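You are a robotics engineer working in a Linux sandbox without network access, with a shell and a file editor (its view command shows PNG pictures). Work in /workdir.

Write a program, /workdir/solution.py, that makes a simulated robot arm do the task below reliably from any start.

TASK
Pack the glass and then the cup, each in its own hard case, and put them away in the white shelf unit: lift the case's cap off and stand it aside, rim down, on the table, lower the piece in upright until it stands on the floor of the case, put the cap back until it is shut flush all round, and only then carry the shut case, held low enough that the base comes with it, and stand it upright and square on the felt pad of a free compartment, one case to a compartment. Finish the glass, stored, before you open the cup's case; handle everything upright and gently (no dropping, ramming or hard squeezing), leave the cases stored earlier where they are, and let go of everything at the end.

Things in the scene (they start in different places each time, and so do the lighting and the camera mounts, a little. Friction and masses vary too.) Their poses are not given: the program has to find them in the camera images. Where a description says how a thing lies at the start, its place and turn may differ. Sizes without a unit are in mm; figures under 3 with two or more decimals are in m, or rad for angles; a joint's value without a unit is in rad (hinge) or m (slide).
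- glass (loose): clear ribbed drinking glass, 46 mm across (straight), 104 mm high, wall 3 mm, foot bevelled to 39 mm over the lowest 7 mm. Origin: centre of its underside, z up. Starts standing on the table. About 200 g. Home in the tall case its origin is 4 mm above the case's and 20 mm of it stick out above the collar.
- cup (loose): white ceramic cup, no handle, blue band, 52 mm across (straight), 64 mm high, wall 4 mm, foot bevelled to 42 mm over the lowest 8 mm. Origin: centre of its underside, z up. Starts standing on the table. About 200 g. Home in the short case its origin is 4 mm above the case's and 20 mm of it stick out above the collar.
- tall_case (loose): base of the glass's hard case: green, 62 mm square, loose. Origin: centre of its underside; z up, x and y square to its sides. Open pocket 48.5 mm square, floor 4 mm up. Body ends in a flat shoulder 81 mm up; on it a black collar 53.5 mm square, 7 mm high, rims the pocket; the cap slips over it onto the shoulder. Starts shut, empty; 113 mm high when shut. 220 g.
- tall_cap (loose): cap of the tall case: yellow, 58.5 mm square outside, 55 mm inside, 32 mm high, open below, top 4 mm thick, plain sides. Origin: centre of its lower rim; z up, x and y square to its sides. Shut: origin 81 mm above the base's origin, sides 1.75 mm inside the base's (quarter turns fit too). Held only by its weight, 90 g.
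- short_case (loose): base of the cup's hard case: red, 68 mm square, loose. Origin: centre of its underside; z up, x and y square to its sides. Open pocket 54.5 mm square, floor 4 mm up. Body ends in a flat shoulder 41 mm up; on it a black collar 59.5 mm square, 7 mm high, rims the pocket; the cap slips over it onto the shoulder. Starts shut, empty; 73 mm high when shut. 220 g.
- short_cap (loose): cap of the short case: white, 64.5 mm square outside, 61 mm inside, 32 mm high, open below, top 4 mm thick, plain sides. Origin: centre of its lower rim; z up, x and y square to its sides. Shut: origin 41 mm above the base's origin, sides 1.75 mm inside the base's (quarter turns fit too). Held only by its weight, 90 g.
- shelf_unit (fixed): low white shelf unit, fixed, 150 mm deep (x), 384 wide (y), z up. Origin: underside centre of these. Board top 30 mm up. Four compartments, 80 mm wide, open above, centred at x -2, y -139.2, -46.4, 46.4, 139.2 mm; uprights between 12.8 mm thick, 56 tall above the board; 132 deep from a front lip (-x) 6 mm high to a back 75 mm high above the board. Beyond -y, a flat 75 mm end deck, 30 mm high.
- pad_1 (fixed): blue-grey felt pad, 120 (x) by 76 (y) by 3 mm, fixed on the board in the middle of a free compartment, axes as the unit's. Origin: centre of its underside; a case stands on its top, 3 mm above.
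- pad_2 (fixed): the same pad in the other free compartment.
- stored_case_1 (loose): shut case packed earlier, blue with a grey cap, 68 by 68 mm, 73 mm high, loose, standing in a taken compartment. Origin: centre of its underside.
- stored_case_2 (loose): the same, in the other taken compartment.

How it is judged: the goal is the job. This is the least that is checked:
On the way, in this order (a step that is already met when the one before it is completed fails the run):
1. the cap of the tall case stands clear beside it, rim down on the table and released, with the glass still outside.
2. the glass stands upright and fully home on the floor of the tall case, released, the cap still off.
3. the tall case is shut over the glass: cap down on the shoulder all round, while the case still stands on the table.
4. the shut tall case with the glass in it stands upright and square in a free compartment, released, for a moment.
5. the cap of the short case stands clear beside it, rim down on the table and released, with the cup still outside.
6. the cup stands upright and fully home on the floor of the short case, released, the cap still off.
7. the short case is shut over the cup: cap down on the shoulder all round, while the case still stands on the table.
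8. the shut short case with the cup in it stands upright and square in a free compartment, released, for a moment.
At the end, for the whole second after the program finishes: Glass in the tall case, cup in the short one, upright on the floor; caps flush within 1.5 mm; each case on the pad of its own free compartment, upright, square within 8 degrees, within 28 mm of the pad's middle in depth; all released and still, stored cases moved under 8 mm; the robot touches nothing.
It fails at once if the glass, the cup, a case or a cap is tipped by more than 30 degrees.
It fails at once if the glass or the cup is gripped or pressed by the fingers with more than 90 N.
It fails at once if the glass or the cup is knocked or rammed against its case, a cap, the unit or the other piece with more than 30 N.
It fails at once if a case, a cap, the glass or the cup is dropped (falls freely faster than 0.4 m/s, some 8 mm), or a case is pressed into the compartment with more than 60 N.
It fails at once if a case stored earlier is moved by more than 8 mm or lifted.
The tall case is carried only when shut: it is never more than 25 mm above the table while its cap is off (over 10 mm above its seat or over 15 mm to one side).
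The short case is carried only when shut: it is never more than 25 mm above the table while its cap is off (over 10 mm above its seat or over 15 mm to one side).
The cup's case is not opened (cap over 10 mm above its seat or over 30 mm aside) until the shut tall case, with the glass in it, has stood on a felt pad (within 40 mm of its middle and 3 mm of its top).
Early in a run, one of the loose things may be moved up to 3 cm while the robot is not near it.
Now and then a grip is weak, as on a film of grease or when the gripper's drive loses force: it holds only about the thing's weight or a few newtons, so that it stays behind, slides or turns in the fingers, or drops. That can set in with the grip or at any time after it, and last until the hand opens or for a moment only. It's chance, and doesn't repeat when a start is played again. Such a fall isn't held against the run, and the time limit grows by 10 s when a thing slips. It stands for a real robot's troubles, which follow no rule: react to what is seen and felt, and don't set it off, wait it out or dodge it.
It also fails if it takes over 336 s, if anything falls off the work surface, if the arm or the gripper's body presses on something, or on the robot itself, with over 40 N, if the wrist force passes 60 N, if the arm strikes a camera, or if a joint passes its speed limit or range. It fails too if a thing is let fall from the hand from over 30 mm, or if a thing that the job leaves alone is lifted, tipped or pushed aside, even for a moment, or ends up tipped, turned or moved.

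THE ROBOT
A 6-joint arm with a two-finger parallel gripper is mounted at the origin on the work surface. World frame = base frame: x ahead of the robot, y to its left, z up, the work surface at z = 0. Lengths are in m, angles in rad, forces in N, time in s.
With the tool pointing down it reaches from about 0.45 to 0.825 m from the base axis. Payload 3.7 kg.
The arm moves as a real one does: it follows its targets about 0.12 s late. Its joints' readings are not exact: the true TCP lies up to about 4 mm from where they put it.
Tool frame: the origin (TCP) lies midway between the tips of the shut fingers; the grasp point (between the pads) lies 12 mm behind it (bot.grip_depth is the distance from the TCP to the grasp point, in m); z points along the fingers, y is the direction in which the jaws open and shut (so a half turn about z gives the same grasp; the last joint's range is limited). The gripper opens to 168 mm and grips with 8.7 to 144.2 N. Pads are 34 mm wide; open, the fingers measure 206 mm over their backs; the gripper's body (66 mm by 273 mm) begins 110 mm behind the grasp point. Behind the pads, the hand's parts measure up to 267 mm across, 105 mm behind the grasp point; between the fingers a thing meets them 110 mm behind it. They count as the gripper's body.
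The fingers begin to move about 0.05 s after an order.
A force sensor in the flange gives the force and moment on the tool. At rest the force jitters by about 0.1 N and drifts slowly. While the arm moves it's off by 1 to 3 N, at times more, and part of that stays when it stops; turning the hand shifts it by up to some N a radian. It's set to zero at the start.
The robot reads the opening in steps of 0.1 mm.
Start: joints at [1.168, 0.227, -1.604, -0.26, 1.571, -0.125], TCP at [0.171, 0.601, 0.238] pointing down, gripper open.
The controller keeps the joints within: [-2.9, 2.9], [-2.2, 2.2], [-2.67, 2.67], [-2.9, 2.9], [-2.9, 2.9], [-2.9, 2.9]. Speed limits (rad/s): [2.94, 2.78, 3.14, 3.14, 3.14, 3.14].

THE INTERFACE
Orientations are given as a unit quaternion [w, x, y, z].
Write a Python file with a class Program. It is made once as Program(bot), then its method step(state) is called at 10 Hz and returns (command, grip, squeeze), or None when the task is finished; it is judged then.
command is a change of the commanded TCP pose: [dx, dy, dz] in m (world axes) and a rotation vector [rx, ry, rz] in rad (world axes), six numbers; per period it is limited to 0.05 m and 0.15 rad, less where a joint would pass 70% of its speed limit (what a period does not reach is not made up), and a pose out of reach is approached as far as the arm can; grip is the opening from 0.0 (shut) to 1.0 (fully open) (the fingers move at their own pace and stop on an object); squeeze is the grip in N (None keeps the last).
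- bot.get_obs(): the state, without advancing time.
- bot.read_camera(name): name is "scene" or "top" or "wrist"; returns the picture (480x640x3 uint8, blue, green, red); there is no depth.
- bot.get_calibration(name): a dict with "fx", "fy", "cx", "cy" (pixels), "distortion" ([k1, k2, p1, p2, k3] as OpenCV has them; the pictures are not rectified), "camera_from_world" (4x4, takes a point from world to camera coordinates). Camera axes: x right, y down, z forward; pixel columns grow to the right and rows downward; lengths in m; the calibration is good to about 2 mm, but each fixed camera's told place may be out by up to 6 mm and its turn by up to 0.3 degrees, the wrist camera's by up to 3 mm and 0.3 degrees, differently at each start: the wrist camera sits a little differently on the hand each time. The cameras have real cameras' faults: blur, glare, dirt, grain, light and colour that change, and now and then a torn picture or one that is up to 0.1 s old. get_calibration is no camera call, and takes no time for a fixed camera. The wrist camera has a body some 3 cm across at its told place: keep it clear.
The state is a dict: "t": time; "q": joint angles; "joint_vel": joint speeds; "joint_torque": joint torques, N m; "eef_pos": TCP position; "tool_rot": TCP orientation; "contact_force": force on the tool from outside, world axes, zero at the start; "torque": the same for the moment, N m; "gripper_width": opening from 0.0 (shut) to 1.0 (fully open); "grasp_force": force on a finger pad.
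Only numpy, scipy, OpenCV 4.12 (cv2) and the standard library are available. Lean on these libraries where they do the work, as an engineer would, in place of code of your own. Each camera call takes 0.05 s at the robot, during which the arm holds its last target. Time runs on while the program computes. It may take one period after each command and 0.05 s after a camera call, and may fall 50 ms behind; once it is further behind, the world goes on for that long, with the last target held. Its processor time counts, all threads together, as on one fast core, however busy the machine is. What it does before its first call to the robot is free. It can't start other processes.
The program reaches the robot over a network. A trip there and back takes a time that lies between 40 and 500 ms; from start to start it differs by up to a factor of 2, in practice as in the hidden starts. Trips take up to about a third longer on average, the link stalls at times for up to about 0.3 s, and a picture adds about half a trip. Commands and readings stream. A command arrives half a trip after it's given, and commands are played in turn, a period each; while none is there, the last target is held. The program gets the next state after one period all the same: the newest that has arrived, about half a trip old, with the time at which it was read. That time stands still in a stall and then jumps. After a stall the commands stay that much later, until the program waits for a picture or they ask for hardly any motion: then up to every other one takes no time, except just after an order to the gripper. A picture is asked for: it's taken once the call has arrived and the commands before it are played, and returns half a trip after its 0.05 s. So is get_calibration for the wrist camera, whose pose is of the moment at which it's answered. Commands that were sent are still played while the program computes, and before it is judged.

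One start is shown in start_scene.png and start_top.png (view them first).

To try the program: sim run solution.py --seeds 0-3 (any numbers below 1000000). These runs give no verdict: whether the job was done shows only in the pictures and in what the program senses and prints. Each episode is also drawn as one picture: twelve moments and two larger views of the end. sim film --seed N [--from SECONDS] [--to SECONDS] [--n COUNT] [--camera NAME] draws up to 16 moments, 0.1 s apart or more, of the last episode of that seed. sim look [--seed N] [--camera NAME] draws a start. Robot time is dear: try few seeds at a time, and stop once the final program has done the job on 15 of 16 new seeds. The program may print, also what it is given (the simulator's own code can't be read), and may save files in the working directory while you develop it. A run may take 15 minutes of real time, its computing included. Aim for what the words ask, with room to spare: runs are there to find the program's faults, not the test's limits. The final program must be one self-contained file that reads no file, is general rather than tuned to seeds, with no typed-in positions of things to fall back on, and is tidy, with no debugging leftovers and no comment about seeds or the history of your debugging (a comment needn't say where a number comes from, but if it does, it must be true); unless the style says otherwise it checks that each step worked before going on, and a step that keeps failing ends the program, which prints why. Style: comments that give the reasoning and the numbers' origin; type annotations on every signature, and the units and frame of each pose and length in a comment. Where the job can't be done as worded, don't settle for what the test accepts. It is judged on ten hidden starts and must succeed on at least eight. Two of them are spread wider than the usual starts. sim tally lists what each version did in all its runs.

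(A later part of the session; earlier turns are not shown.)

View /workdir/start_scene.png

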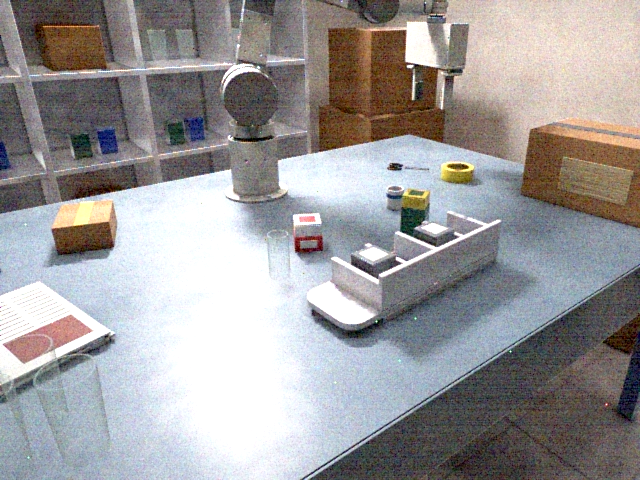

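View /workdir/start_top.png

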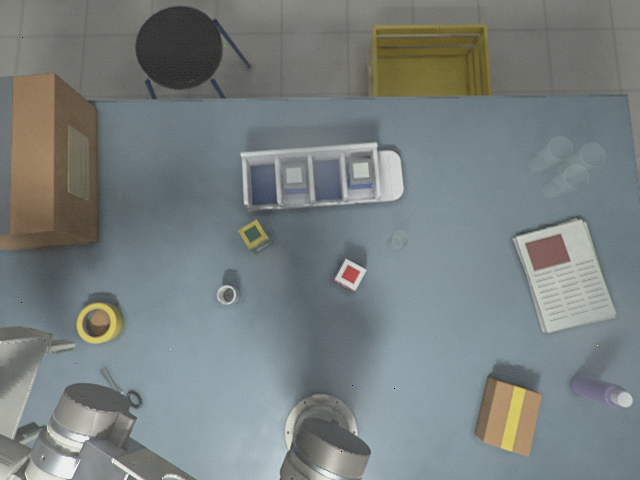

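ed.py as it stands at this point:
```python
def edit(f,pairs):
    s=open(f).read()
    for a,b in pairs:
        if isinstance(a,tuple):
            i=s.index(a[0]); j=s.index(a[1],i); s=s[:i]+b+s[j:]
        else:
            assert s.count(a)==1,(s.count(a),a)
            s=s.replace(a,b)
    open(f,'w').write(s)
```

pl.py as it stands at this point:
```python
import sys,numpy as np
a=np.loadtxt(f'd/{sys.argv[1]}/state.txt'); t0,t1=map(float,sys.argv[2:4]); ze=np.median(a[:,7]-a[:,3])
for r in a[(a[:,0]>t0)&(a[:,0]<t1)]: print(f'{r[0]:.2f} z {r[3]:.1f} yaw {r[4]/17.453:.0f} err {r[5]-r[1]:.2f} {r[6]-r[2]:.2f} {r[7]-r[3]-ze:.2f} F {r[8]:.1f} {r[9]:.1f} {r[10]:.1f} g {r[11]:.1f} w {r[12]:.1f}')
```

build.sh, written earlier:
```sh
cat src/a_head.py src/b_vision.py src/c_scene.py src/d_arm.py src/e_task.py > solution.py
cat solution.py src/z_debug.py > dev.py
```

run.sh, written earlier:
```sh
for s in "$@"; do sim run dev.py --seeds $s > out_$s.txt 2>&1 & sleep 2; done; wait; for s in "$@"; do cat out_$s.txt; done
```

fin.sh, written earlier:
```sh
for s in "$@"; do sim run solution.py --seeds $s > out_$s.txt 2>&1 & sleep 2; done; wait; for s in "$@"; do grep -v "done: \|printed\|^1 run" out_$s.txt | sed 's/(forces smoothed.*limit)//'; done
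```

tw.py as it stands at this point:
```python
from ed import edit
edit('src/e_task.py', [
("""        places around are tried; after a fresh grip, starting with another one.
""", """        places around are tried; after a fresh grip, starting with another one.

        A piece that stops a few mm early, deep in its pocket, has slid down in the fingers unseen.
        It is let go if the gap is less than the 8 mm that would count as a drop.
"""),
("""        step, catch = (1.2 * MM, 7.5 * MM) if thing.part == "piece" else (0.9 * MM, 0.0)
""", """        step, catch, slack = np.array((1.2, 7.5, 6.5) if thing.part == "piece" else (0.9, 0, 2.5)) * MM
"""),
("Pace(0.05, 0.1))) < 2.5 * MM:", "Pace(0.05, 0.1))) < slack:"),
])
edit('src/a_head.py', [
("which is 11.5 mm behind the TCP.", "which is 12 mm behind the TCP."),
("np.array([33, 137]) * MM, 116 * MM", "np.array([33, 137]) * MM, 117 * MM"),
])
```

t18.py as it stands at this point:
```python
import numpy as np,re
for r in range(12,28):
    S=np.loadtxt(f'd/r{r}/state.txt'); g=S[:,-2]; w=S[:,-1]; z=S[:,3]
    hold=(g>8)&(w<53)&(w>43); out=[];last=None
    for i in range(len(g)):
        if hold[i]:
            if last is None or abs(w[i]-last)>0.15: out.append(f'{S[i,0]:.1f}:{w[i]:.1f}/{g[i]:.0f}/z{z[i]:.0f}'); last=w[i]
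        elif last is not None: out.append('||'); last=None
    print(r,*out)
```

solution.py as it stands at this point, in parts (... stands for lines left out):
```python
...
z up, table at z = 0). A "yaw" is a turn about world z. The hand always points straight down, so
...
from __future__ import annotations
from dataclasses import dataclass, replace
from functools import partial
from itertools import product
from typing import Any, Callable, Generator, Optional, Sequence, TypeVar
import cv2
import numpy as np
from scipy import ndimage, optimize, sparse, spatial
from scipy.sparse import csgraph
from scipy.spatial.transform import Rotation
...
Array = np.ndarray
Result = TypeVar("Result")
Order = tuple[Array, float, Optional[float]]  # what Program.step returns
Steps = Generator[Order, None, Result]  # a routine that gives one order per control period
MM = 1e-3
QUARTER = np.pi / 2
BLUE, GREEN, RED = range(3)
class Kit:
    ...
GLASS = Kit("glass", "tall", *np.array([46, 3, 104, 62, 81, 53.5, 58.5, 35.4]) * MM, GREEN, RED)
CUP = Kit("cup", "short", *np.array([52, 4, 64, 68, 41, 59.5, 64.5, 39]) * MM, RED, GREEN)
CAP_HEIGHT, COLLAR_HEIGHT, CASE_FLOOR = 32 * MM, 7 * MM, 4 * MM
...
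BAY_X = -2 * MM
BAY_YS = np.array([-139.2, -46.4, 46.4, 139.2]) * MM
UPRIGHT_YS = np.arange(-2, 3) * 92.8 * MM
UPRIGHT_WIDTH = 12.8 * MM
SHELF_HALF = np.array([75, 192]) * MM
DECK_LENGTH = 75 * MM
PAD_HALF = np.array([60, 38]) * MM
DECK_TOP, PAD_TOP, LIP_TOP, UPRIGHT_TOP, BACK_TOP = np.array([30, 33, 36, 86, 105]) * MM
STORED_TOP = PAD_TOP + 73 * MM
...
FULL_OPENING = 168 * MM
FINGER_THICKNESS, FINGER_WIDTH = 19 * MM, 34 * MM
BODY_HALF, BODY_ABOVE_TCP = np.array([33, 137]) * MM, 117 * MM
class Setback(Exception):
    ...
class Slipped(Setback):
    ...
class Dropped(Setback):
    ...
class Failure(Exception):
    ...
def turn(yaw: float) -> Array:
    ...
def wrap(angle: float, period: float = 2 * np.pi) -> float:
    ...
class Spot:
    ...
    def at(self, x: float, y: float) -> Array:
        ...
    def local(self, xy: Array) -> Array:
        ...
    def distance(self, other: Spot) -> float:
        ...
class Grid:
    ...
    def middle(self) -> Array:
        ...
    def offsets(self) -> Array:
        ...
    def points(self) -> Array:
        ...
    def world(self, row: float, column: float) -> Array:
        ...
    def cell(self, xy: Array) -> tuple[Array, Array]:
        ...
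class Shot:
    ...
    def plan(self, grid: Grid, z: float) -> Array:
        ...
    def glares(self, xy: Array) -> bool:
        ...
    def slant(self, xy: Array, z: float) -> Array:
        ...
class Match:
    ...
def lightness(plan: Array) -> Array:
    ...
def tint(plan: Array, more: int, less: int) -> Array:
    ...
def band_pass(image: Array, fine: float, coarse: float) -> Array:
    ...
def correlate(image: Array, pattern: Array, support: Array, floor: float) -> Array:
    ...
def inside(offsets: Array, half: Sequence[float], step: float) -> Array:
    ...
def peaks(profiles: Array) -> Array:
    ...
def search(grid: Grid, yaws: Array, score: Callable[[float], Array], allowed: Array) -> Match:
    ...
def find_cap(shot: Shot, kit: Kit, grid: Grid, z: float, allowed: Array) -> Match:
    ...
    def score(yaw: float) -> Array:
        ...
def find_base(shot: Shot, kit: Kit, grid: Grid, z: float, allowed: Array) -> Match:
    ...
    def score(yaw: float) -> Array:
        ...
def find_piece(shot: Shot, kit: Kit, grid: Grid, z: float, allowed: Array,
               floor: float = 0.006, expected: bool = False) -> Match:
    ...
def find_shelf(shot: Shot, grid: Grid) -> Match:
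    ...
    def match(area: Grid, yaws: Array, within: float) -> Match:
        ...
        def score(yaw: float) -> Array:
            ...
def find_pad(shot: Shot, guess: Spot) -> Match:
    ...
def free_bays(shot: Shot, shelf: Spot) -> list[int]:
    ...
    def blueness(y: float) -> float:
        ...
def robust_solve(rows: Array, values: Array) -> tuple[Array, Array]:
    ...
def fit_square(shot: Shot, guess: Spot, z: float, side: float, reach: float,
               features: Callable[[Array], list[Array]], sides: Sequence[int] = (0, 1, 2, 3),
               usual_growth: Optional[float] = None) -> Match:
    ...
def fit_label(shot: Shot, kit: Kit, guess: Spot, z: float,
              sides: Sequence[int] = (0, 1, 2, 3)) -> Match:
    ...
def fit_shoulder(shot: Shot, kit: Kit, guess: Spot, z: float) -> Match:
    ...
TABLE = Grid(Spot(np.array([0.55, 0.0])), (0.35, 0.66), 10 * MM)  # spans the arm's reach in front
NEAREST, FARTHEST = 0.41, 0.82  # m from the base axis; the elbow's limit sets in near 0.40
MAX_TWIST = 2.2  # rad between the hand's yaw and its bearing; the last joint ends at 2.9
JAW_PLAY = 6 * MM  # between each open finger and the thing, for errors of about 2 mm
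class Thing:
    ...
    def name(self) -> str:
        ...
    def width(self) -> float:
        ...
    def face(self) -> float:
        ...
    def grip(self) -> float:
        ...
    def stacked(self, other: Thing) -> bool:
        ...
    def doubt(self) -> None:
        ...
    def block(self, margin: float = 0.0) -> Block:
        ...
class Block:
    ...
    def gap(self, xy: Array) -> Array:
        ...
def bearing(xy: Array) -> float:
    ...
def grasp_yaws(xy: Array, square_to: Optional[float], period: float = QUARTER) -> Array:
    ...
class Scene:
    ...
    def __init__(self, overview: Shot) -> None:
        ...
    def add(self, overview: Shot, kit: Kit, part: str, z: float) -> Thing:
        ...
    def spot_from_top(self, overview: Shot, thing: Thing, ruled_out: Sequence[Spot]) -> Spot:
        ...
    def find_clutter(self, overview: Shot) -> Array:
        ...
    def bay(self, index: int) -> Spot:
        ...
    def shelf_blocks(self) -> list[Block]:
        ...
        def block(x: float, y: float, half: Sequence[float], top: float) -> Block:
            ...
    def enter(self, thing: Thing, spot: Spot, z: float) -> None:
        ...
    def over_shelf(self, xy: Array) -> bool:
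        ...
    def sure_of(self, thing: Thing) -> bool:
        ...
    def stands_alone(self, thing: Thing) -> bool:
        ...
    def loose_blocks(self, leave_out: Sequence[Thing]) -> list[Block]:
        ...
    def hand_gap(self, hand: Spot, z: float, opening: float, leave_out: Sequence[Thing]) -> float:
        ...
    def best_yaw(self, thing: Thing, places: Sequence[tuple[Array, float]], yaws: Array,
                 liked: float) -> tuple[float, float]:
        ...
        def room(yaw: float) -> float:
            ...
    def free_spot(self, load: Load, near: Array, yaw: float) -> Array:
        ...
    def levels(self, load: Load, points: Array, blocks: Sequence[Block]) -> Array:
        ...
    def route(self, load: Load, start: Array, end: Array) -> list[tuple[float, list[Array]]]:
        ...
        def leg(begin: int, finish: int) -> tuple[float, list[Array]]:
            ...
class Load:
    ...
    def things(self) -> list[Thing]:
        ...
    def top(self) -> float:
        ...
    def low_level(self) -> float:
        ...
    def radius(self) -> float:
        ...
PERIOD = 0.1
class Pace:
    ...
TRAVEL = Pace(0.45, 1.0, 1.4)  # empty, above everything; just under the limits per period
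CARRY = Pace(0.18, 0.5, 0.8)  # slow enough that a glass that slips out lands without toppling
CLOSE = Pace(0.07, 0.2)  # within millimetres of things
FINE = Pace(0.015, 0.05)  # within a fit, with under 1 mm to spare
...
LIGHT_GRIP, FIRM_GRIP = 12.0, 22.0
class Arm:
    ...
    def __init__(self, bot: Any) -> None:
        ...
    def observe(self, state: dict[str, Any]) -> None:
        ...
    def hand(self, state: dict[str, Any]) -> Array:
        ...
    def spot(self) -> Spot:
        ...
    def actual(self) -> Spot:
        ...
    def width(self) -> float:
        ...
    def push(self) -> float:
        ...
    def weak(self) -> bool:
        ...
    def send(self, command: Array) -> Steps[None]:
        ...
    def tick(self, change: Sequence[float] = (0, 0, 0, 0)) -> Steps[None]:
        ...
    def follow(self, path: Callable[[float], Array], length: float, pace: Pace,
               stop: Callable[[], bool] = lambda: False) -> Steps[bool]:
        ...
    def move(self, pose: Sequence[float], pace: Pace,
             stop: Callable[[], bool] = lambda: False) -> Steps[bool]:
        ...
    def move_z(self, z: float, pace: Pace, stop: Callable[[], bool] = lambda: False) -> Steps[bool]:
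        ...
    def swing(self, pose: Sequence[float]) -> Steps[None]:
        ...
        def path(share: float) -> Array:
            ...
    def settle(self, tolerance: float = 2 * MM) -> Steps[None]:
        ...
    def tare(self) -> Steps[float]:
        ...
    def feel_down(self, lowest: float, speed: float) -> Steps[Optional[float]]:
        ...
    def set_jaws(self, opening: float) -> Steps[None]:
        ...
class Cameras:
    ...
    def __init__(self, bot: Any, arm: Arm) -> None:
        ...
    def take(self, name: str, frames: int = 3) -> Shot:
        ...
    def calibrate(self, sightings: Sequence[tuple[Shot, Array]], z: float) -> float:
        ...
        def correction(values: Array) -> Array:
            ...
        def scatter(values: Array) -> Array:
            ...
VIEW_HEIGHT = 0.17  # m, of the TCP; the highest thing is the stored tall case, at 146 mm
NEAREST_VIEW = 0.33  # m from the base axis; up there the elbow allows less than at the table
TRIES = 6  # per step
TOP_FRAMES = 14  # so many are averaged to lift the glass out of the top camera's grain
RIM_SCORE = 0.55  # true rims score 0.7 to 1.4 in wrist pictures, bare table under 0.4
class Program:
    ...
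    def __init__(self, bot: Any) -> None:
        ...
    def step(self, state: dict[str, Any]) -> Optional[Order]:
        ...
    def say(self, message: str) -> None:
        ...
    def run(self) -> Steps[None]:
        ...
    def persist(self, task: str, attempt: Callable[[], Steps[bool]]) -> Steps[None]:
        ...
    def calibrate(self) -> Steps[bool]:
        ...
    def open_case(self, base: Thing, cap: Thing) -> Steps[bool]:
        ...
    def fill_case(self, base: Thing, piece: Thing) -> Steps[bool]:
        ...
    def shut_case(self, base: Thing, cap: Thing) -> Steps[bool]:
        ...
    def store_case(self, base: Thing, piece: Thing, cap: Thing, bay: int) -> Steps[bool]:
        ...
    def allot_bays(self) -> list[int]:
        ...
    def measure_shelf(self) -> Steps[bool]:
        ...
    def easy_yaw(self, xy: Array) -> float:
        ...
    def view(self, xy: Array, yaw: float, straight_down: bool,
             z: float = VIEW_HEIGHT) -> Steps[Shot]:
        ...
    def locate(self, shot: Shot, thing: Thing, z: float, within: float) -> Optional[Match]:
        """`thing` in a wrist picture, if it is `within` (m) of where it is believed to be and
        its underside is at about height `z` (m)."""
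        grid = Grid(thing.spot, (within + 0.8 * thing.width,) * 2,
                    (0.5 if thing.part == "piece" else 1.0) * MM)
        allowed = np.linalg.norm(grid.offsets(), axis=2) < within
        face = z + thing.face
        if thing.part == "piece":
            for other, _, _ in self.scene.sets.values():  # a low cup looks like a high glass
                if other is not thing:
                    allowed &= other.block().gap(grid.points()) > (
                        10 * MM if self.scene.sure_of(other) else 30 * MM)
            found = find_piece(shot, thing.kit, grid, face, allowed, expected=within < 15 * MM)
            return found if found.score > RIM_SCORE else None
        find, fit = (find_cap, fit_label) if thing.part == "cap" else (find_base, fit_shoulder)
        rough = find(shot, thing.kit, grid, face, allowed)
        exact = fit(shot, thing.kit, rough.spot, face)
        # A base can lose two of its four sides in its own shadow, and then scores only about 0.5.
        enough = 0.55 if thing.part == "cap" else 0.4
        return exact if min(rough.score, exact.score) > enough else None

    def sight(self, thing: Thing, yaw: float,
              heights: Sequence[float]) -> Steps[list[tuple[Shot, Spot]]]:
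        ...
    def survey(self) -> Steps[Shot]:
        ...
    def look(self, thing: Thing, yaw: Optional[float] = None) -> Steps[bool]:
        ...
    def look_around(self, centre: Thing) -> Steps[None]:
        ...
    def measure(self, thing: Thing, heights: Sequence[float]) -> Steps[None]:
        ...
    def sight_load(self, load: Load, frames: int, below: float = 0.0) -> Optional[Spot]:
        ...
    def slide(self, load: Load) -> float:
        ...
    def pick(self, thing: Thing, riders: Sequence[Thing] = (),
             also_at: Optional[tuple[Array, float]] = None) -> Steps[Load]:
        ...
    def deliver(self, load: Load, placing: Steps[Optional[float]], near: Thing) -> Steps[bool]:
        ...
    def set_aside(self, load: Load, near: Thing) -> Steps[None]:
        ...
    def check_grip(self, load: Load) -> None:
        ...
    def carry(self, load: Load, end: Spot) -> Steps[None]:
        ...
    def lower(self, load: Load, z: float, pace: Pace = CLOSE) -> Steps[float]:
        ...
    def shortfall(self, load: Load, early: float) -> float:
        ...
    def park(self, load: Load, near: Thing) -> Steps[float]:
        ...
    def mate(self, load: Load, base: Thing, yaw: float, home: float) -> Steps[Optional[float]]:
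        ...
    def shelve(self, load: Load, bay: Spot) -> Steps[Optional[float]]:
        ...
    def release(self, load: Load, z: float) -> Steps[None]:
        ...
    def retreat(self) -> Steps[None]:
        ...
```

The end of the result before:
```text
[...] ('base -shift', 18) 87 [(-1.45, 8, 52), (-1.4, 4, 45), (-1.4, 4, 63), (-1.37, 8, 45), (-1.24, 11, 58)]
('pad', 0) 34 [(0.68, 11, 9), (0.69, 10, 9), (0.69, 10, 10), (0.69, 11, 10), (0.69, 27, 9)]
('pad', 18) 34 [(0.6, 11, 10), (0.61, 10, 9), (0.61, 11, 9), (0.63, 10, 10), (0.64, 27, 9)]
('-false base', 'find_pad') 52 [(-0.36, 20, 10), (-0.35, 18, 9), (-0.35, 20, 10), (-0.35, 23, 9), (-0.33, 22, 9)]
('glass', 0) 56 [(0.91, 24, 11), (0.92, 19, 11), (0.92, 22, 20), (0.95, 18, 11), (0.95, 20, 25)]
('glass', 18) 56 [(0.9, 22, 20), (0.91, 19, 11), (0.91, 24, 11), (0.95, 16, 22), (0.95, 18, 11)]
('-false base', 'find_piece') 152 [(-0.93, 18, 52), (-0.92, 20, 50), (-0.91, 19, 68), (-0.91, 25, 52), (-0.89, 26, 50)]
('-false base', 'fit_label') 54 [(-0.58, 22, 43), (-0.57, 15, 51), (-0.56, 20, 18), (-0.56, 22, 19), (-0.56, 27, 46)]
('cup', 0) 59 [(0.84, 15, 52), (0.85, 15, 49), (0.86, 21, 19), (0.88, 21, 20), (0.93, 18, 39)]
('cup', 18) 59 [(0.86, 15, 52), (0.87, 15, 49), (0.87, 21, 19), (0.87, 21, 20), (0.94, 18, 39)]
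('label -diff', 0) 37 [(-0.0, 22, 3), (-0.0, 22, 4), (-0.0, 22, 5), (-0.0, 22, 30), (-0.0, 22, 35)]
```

```bash
cd /workdir && cat > tw5.py <<'EOF'
from ed import edit
edit('src/e_task.py', [
("""        find, fit = (find_cap, fit_label) if thing.part == "cap" else (find_base, fit_shoulder)
""", """        cap = self.scene.sets[thing.kit][2]
        if not cap.stacked(thing):  # standing beside its base, it could pass for it
            allowed &= cap.block().gap(grid.points()) > 0
        find, fit = (find_cap, fit_label) if thing is cap else (find_base, fit_shoulder)
"""),
("""enough = 0.55 if thing.part == "cap" else 0.4""","""enough = 0.55 if thing is cap else 0.4"""),
])
EOF
python3 tw5.py && sh build.sh && awk 'length>100' solution.py; md5sum solution.py; (sh run.sh 112 > o112.txt &) ; sleep 2; sh fin.sh 116 117 118; sleep 45; cat o112.txt; grep -E "find_base|fit_shoulder|lower|feel_down|setback|measure tall" d/r28/log.txt
```

```text
dd4a4fcdb92bbc4ea08acc7a3381122e  solution.py
seed 116: ran (240.12 s, 4.67 s of it while the program computed)
  peaks : {'wrist_N': 23.63, 'joint_speed': 0.49}
     238.2 s  both cases are packed and stored
seed 116 drawn, picture: /workdir/pics/film_59_116.png
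seed 117: ran (223.89 s, 5.1 s of it while the program computed)
  peaks : {'wrist_N': 12.26, 'joint_speed': 0.49}
      68.7 s  setback in 'put the glass in': the glass was lost: it slid out of the fingers
     161.9 s  setback in 'put the cup in': the grip on the cup is not sound (50.6 mm wide, 11.9 N)
     222.1 s  both cases are packed and stored
seed 117 drawn, picture: /workdir/pics/film_60_117.png
seed 118: ran (236.43 s, 5.02 s of it while the program computed)
  peaks : {'wrist_N': 10.89, 'joint_speed': 0.48}
     115.5 s  setback in 'store the tall case': the tall case's base slipped: it has moved in the fingers
     193.5 s  setback in 'shut the short case': the grip on the short case's cap is not sound (64.4 mm wide, 2.3 N)
     234.5 s  both cases are packed and stored
seed 118 drawn, picture: /workdir/pics/film_61_118.png
seed 112: ran (220.12 s, 4.91 s of it while the program computed)
  peaks (forces smoothed over 0.04 s; joint_speed as a share of its limit): {'wrist_N': 11.41, 'joint_speed': 0.48}
  printed:
    dir d/r28
     218.3 s  both cases are packed and stored
seed 112 drawn, picture: /workdir/pics/film_58_112.png
1 run
  17.1 feel_down 3.96 above lowest
  45.1 measure tall case's cap (483.01,165.38,-18.75) z 81.0
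  56.3 feel_down 3.68 above lowest
  56.3 lower 0.68
  59.7 find_base #19 glass (481.85,165.24,-18.75) 0.58
  59.7 fit_shoulder #19 glass (482.15,165.46,-18.92) 0.95
  61.6 measure tall case's cap (460.55,60.40,-18.94) z 0.0
  78.8 feel_down None above lowest
  80.7 feel_down None above lowest
  83.5 feel_down 6.22 above lowest
  83.5 lower 1.47
  86.7 find_base #27 glass (482.10,165.38,-18.92) 0.58
  86.7 fit_shoulder #27 glass (482.27,165.46,-18.80) 0.85
  89.0 measure tall case's cap (460.55,60.40,-18.94) z 0.0
 101.5 feel_down None above lowest
 103.7 feel_down 2.89 above lowest
 103.7 lower -0.11
 108.8 measure tall case's cap (483.04,165.87,-18.74) z 81.0
 108.8 measure tall case's cap (483.04,165.87,-18.74) z 81.0
 123.9 feel_down 2.82 above lowest
 123.9 lower -0.18
 129.6 measure tall case's cap (687.91,192.35,-96.45) z 114.0
 145.4 feel_down 3.19 above lowest
 145.4 lower 0.19
 149.0 find_base #45 cup (485.45,378.93,-15.77) 0.82
 149.0 fit_shoulder #45 cup (485.41,379.10,-15.82) 0.98
 168.6 feel_down None above lowest
 170.4 feel_down None above lowest
 173.6 feel_down 3.04 above lowest
 173.6 lower 0.04
 176.9 find_base #52 cup (485.51,378.92,-15.82) 0.81
 176.9 fit_shoulder #52 cup (485.35,378.94,-15.99) 0.87
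 191.0 feel_down None above lowest
 192.9 feel_down 3.69 above lowest
 192.9 lower 0.69
 212.9 feel_down 3.07 above lowest
 212.9 lower 0.07
```

```bash
cd /workdir && python3 pl.py r28 80.5 83.7; sim film --seed 117 --from 64 --to 70 --n 12 --camera scene; cat > pk.py <<'EOF'
import numpy as np,sys
for r in sys.argv[1:]:
    S=np.loadtxt(f'd/{r}/state.txt'); F=S[:,8:11]; out=[]
    from scipy.ndimage import median_filter
    D=np.linalg.norm(F-median_filter(F,(31,1)),axis=1)
    for _ in range(4):
        i=D.argmax(); out.append(f't{S[i,0]:.1f} z{S[i,3]:.0f} g{S[i,-2]:.0f} w{S[i,-1]:.0f} dF{D[i]:.1f} |F|{np.linalg.norm(F[i]):.1f}'); D[max(0,i-15):i+15]=0
    print(r,' ; '.join(out))
EOF
python3 pk.py r{15..28}
```

```text
80.56 z 166.1 yaw -21 err 0.09 0.00 0.27 F -0.5 -1.7 -2.7 g 22.0 w 44.7
80.66 z 165.8 yaw -21 err 0.09 -0.01 0.24 F -0.6 -1.7 -2.4 g 22.0 w 44.7
80.76 z 165.7 yaw -21 err 0.09 0.02 0.14 F -0.6 -1.9 -2.4 g 22.0 w 44.7
80.86 z 165.2 yaw -21 err 0.09 0.01 0.46 F -0.5 -2.2 -2.7 g 12.0 w 44.7
80.96 z 163.8 yaw -21 err 0.11 -0.01 1.62 F -0.7 -2.1 -2.5 g 12.0 w 44.7
81.06 z 161.4 yaw -21 err 0.20 0.02 3.55 F -0.7 -1.7 -2.1 g 12.0 w 44.7
81.16 z 158.0 yaw -21 err 0.25 0.02 5.69 F -1.0 -1.7 -1.8 g 12.0 w 44.7
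81.26 z 153.8 yaw -21 err 0.23 0.03 7.54 F -0.7 -1.8 -1.7 g 12.0 w 44.7
81.36 z 149.2 yaw -21 err 0.19 0.02 8.76 F -0.7 -1.9 -1.7 g 12.0 w 44.7
81.46 z 144.4 yaw -21 err 0.11 -0.01 9.26 F -1.0 -1.1 -1.5 g 12.0 w 44.7
81.56 z 139.7 yaw -21 err 0.05 -0.01 9.36 F 0.3 -1.9 -1.6 g 12.0 w 44.7
81.66 z 134.9 yaw -21 err 0.03 -0.03 9.33 F -0.3 -2.1 -2.0 g 12.0 w 44.7
81.76 z 130.2 yaw -21 err 0.03 -0.01 9.38 F -0.4 -2.3 -2.7 g 12.0 w 44.7
81.86 z 125.4 yaw -21 err 0.07 0.00 9.45 F -0.2 -2.9 -2.4 g 12.0 w 44.7
81.96 z 120.7 yaw -21 err 0.08 -0.01 9.49 F -0.3 -1.2 -2.2 g 12.0 w 44.7
82.06 z 115.9 yaw -21 err 0.09 0.00 9.50 F -0.9 -2.1 -2.0 g 12.0 w 44.7
82.15 z 111.2 yaw -21 err 0.08 0.00 9.91 F -1.3 -2.1 -2.8 g 12.0 w 44.7
82.26 z 106.5 yaw -21 err 0.10 0.00 9.40 F -0.4 -1.5 -2.6 g 12.0 w 44.7
82.36 z 102.3 yaw -21 err 0.09 -0.01 8.85 F -0.9 -2.2 -2.2 g 12.0 w 44.7
82.46 z 98.9 yaw -21 err 0.05 -0.01 7.60 F -0.4 -1.8 -2.8 g 12.0 w 44.7
82.56 z 96.5 yaw -21 err 0.02 0.00 5.75 F 0.2 -2.6 -2.3 g 12.0 w 44.7
82.66 z 95.2 yaw -21 err -0.05 -0.02 3.60 F -0.1 -2.1 -1.9 g 12.0 w 44.7
82.76 z 94.6 yaw -21 err -0.05 -0.02 1.74 F -0.5 -1.7 -2.1 g 12.0 w 44.7
82.86 z 94.5 yaw -21 err -0.01 -0.01 0.52 F -0.6 -2.3 -2.5 g 12.0 w 44.7
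82.96 z 94.5 yaw -21 err 0.39 0.04 0.32 F -0.9 -2.7 0.5 g 12.0 w 44.7
83.06 z 94.5 yaw -21 err 0.46 0.06 0.29 F -1.1 -2.3 1.1 g 12.0 w 44.7
83.16 z 94.5 yaw -21 err 0.49 0.07 0.30 F -1.3 -2.4 2.0 g 12.0 w 44.7
83.26 z 94.5 yaw -21 err 0.52 0.08 0.30 F -1.5 -2.4 3.9 g 12.0 w 44.7
83.36 z 94.5 yaw -21 err 0.57 0.08 0.30 F -1.9 -2.6 6.1 g 12.0 w 44.7
83.46 z 94.9 yaw -21 err 0.56 0.09 -0.07 F -1.7 -2.4 5.9 g 12.0 w 44.7
picture: /workdir/pics/part_2_117.png
r15 t53.3 z12 g9 w59 dF15.3 |F|18.8 ; t153.1 z12 g9 w64 dF13.2 |F|14.3 ; t96.8 z93 g9 w59 dF10.8 |F|14.0 ; t77.2 z94 g9 w45 dF10.3 |F|13.4
r16 t207.2 z53 g9 w64 dF18.5 |F|16.5 ; t155.7 z12 g9 w64 dF12.4 |F|11.9 ; t58.2 z12 g9 w59 dF12.4 |F|12.7 ; t227.3 z54 g22 w68 dF11.1 |F|11.9
r17 t50.4 z12 g9 w59 dF11.4 |F|10.5 ; t146.9 z12 g9 w64 dF9.4 |F|9.0 ; t103.4 z93 g9 w59 dF8.0 |F|7.3 ; t193.7 z53 g9 w64 dF7.4 |F|7.4
r18 t148.8 z12 g9 w65 dF15.7 |F|17.3 ; t192.2 z53 g9 w65 dF13.6 |F|15.3 ; t105.1 z93 g9 w59 dF11.3 |F|13.1 ; t53.4 z12 g9 w59 dF10.8 |F|12.2
r19 t121.3 z63 g22 w62 dF17.7 |F|19.1 ; t63.5 z12 g9 w59 dF16.3 |F|17.4 ; t180.0 z11 g9 w64 dF12.4 |F|13.2 ; t231.7 z53 g9 w64 dF11.2 |F|12.4
r20 t51.8 z12 g9 w59 dF15.3 |F|16.7 ; t99.2 z93 g9 w58 dF12.1 |F|13.9 ; t189.5 z53 g9 w64 dF9.5 |F|12.7 ; t79.5 z92 g9 w45 dF8.6 |F|11.5
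r21 t206.7 z53 g9 w65 dF10.9 |F|13.4 ; t187.2 z54 g9 w51 dF10.1 |F|12.4 ; t161.5 z12 g9 w64 dF8.5 |F|11.4 ; t50.1 z12 g9 w59 dF8.4 |F|12.0
r22 t213.6 z53 g9 w64 dF12.7 |F|12.6 ; t194.2 z52 g9 w51 dF12.2 |F|11.3 ; t223.7 z22 g22 w68 dF10.1 |F|10.8 ; t143.9 z12 g9 w64 dF9.8 |F|11.6
r23 t143.4 z12 g9 w65 dF14.1 |F|14.5 ; t202.7 z22 g22 w68 dF11.4 |F|12.4 ; t172.7 z52 g9 w52 dF10.8 |F|10.5 ; t103.2 z93 g9 w59 dF10.7 |F|10.4
r24 t54.0 z12 g9 w59 dF12.1 |F|11.9 ; t206.7 z53 g9 w65 dF10.3 |F|9.8 ; t187.1 z51 g9 w52 dF9.2 |F|8.3 ; t153.3 z12 g9 w65 dF9.0 |F|8.9
r25 t135.3 z12 g9 w65 dF12.9 |F|18.4 ; t95.6 z93 g9 w59 dF12.2 |F|19.0 ; t52.0 z12 g9 w59 dF12.1 |F|19.1 ; t190.3 z52 g9 w65 dF10.2 |F|16.3
r26 t53.3 z12 g9 w59 dF13.0 |F|14.7 ; t144.7 z11 g9 w64 dF12.9 |F|14.8 ; t169.3 z52 g9 w51 dF11.4 |F|12.6 ; t188.8 z53 g9 w64 dF11.0 |F|12.7
r27 t55.8 z12 g9 w58 dF13.7 |F|13.5 ; t82.0 z97 g9 w46 dF11.1 |F|9.3 ; t145.6 z12 g9 w64 dF9.6 |F|9.9 ; t104.3 z92 g9 w58 dF8.8 |F|8.8
r28 t56.4 z12 g12 w58 dF12.3 |F|12.0 ; t103.8 z92 g12 w58 dF9.2 |F|9.2 ; t193.0 z53 g12 w64 dF8.6 |F|8.8 ; t17.3 z123 g3 w10 dF7.0 |F|7.7
```

View /workdir/pics/part_2_117.png

```bash
cd /workdir && python3 t18.py >/dev/null; sed -i 's/range(12,28)/range(28,29)/' t18.py; python3 t18.py; awk '$1>66 && $1<84' d/r28/log.txt
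```

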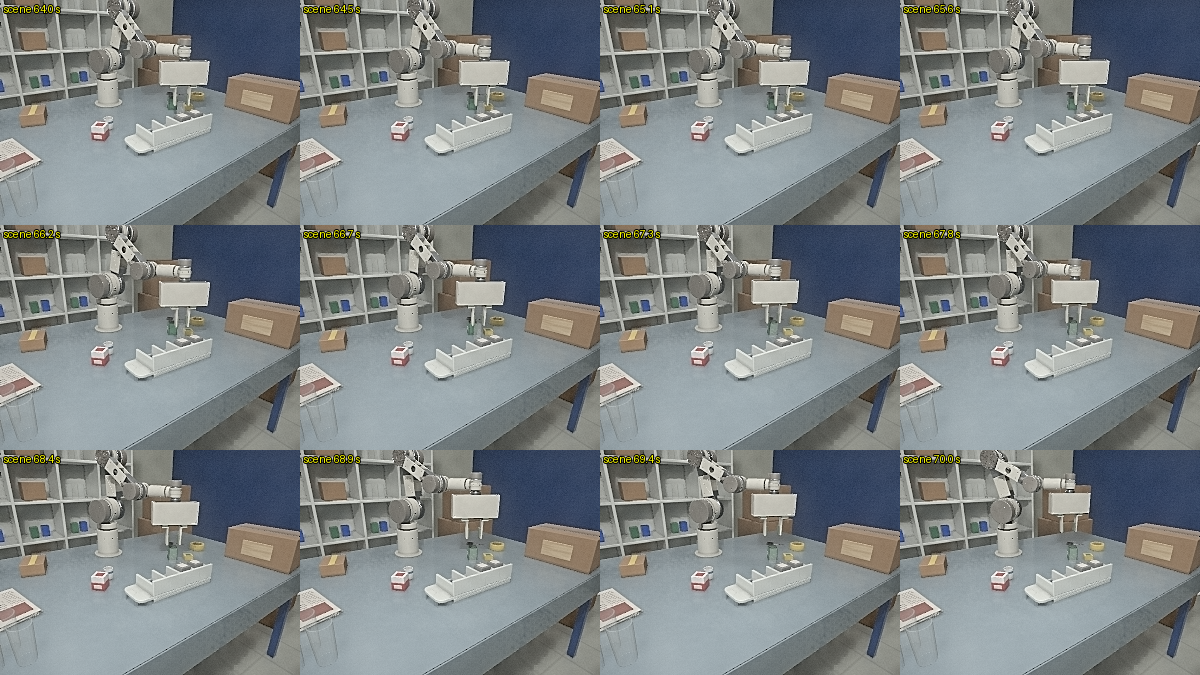

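```text
28 68.8:46.0/22/z88 73.4:44.7/22/z198 || 158.9:50.8/22/z48 ||
  67.2 find_piece #22 glass (339.37,-348.47,-20.78) 1.13
  67.2 sight_load glass (0.25,0.02,0.00) w 58.0 f 0.0
  69.0 find_piece #23 glass (339.46,-348.27,-20.76) 0.96
  69.0 sight_load glass (0.09,0.16,0.00) w 46.0 f 22.0
  69.6 best_yaw glass -21 room 125
  69.6 route [ 339.13 -348.33] [(22, [[380, -180]]), (110, [[482, 165]])]
  70.0 find_piece #24 glass (339.56,-348.29,-20.77) 0.94
  70.0 sight_load glass (0.15,0.23,0.00) w 46.0 f 22.0
  70.0 slide 0.12
  72.0 find_piece #25 glass (380.30,-180.15,-20.83) 0.92
  72.0 sight_load glass (0.17,0.21,0.00) w 46.0 f 22.0
  72.0 slide 0.18
  78.8 feel_down None above lowest
  80.7 feel_down None above lowest
  83.5 feel_down 6.22 above lowest
  83.5 find_piece #26 glass (483.81,165.33,-21.06) 0.60
  83.5 sight_load glass (0.89,0.19,0.00) w 44.7 f 12.0
  83.5 slide 1.76
  83.5 lower 1.47
```

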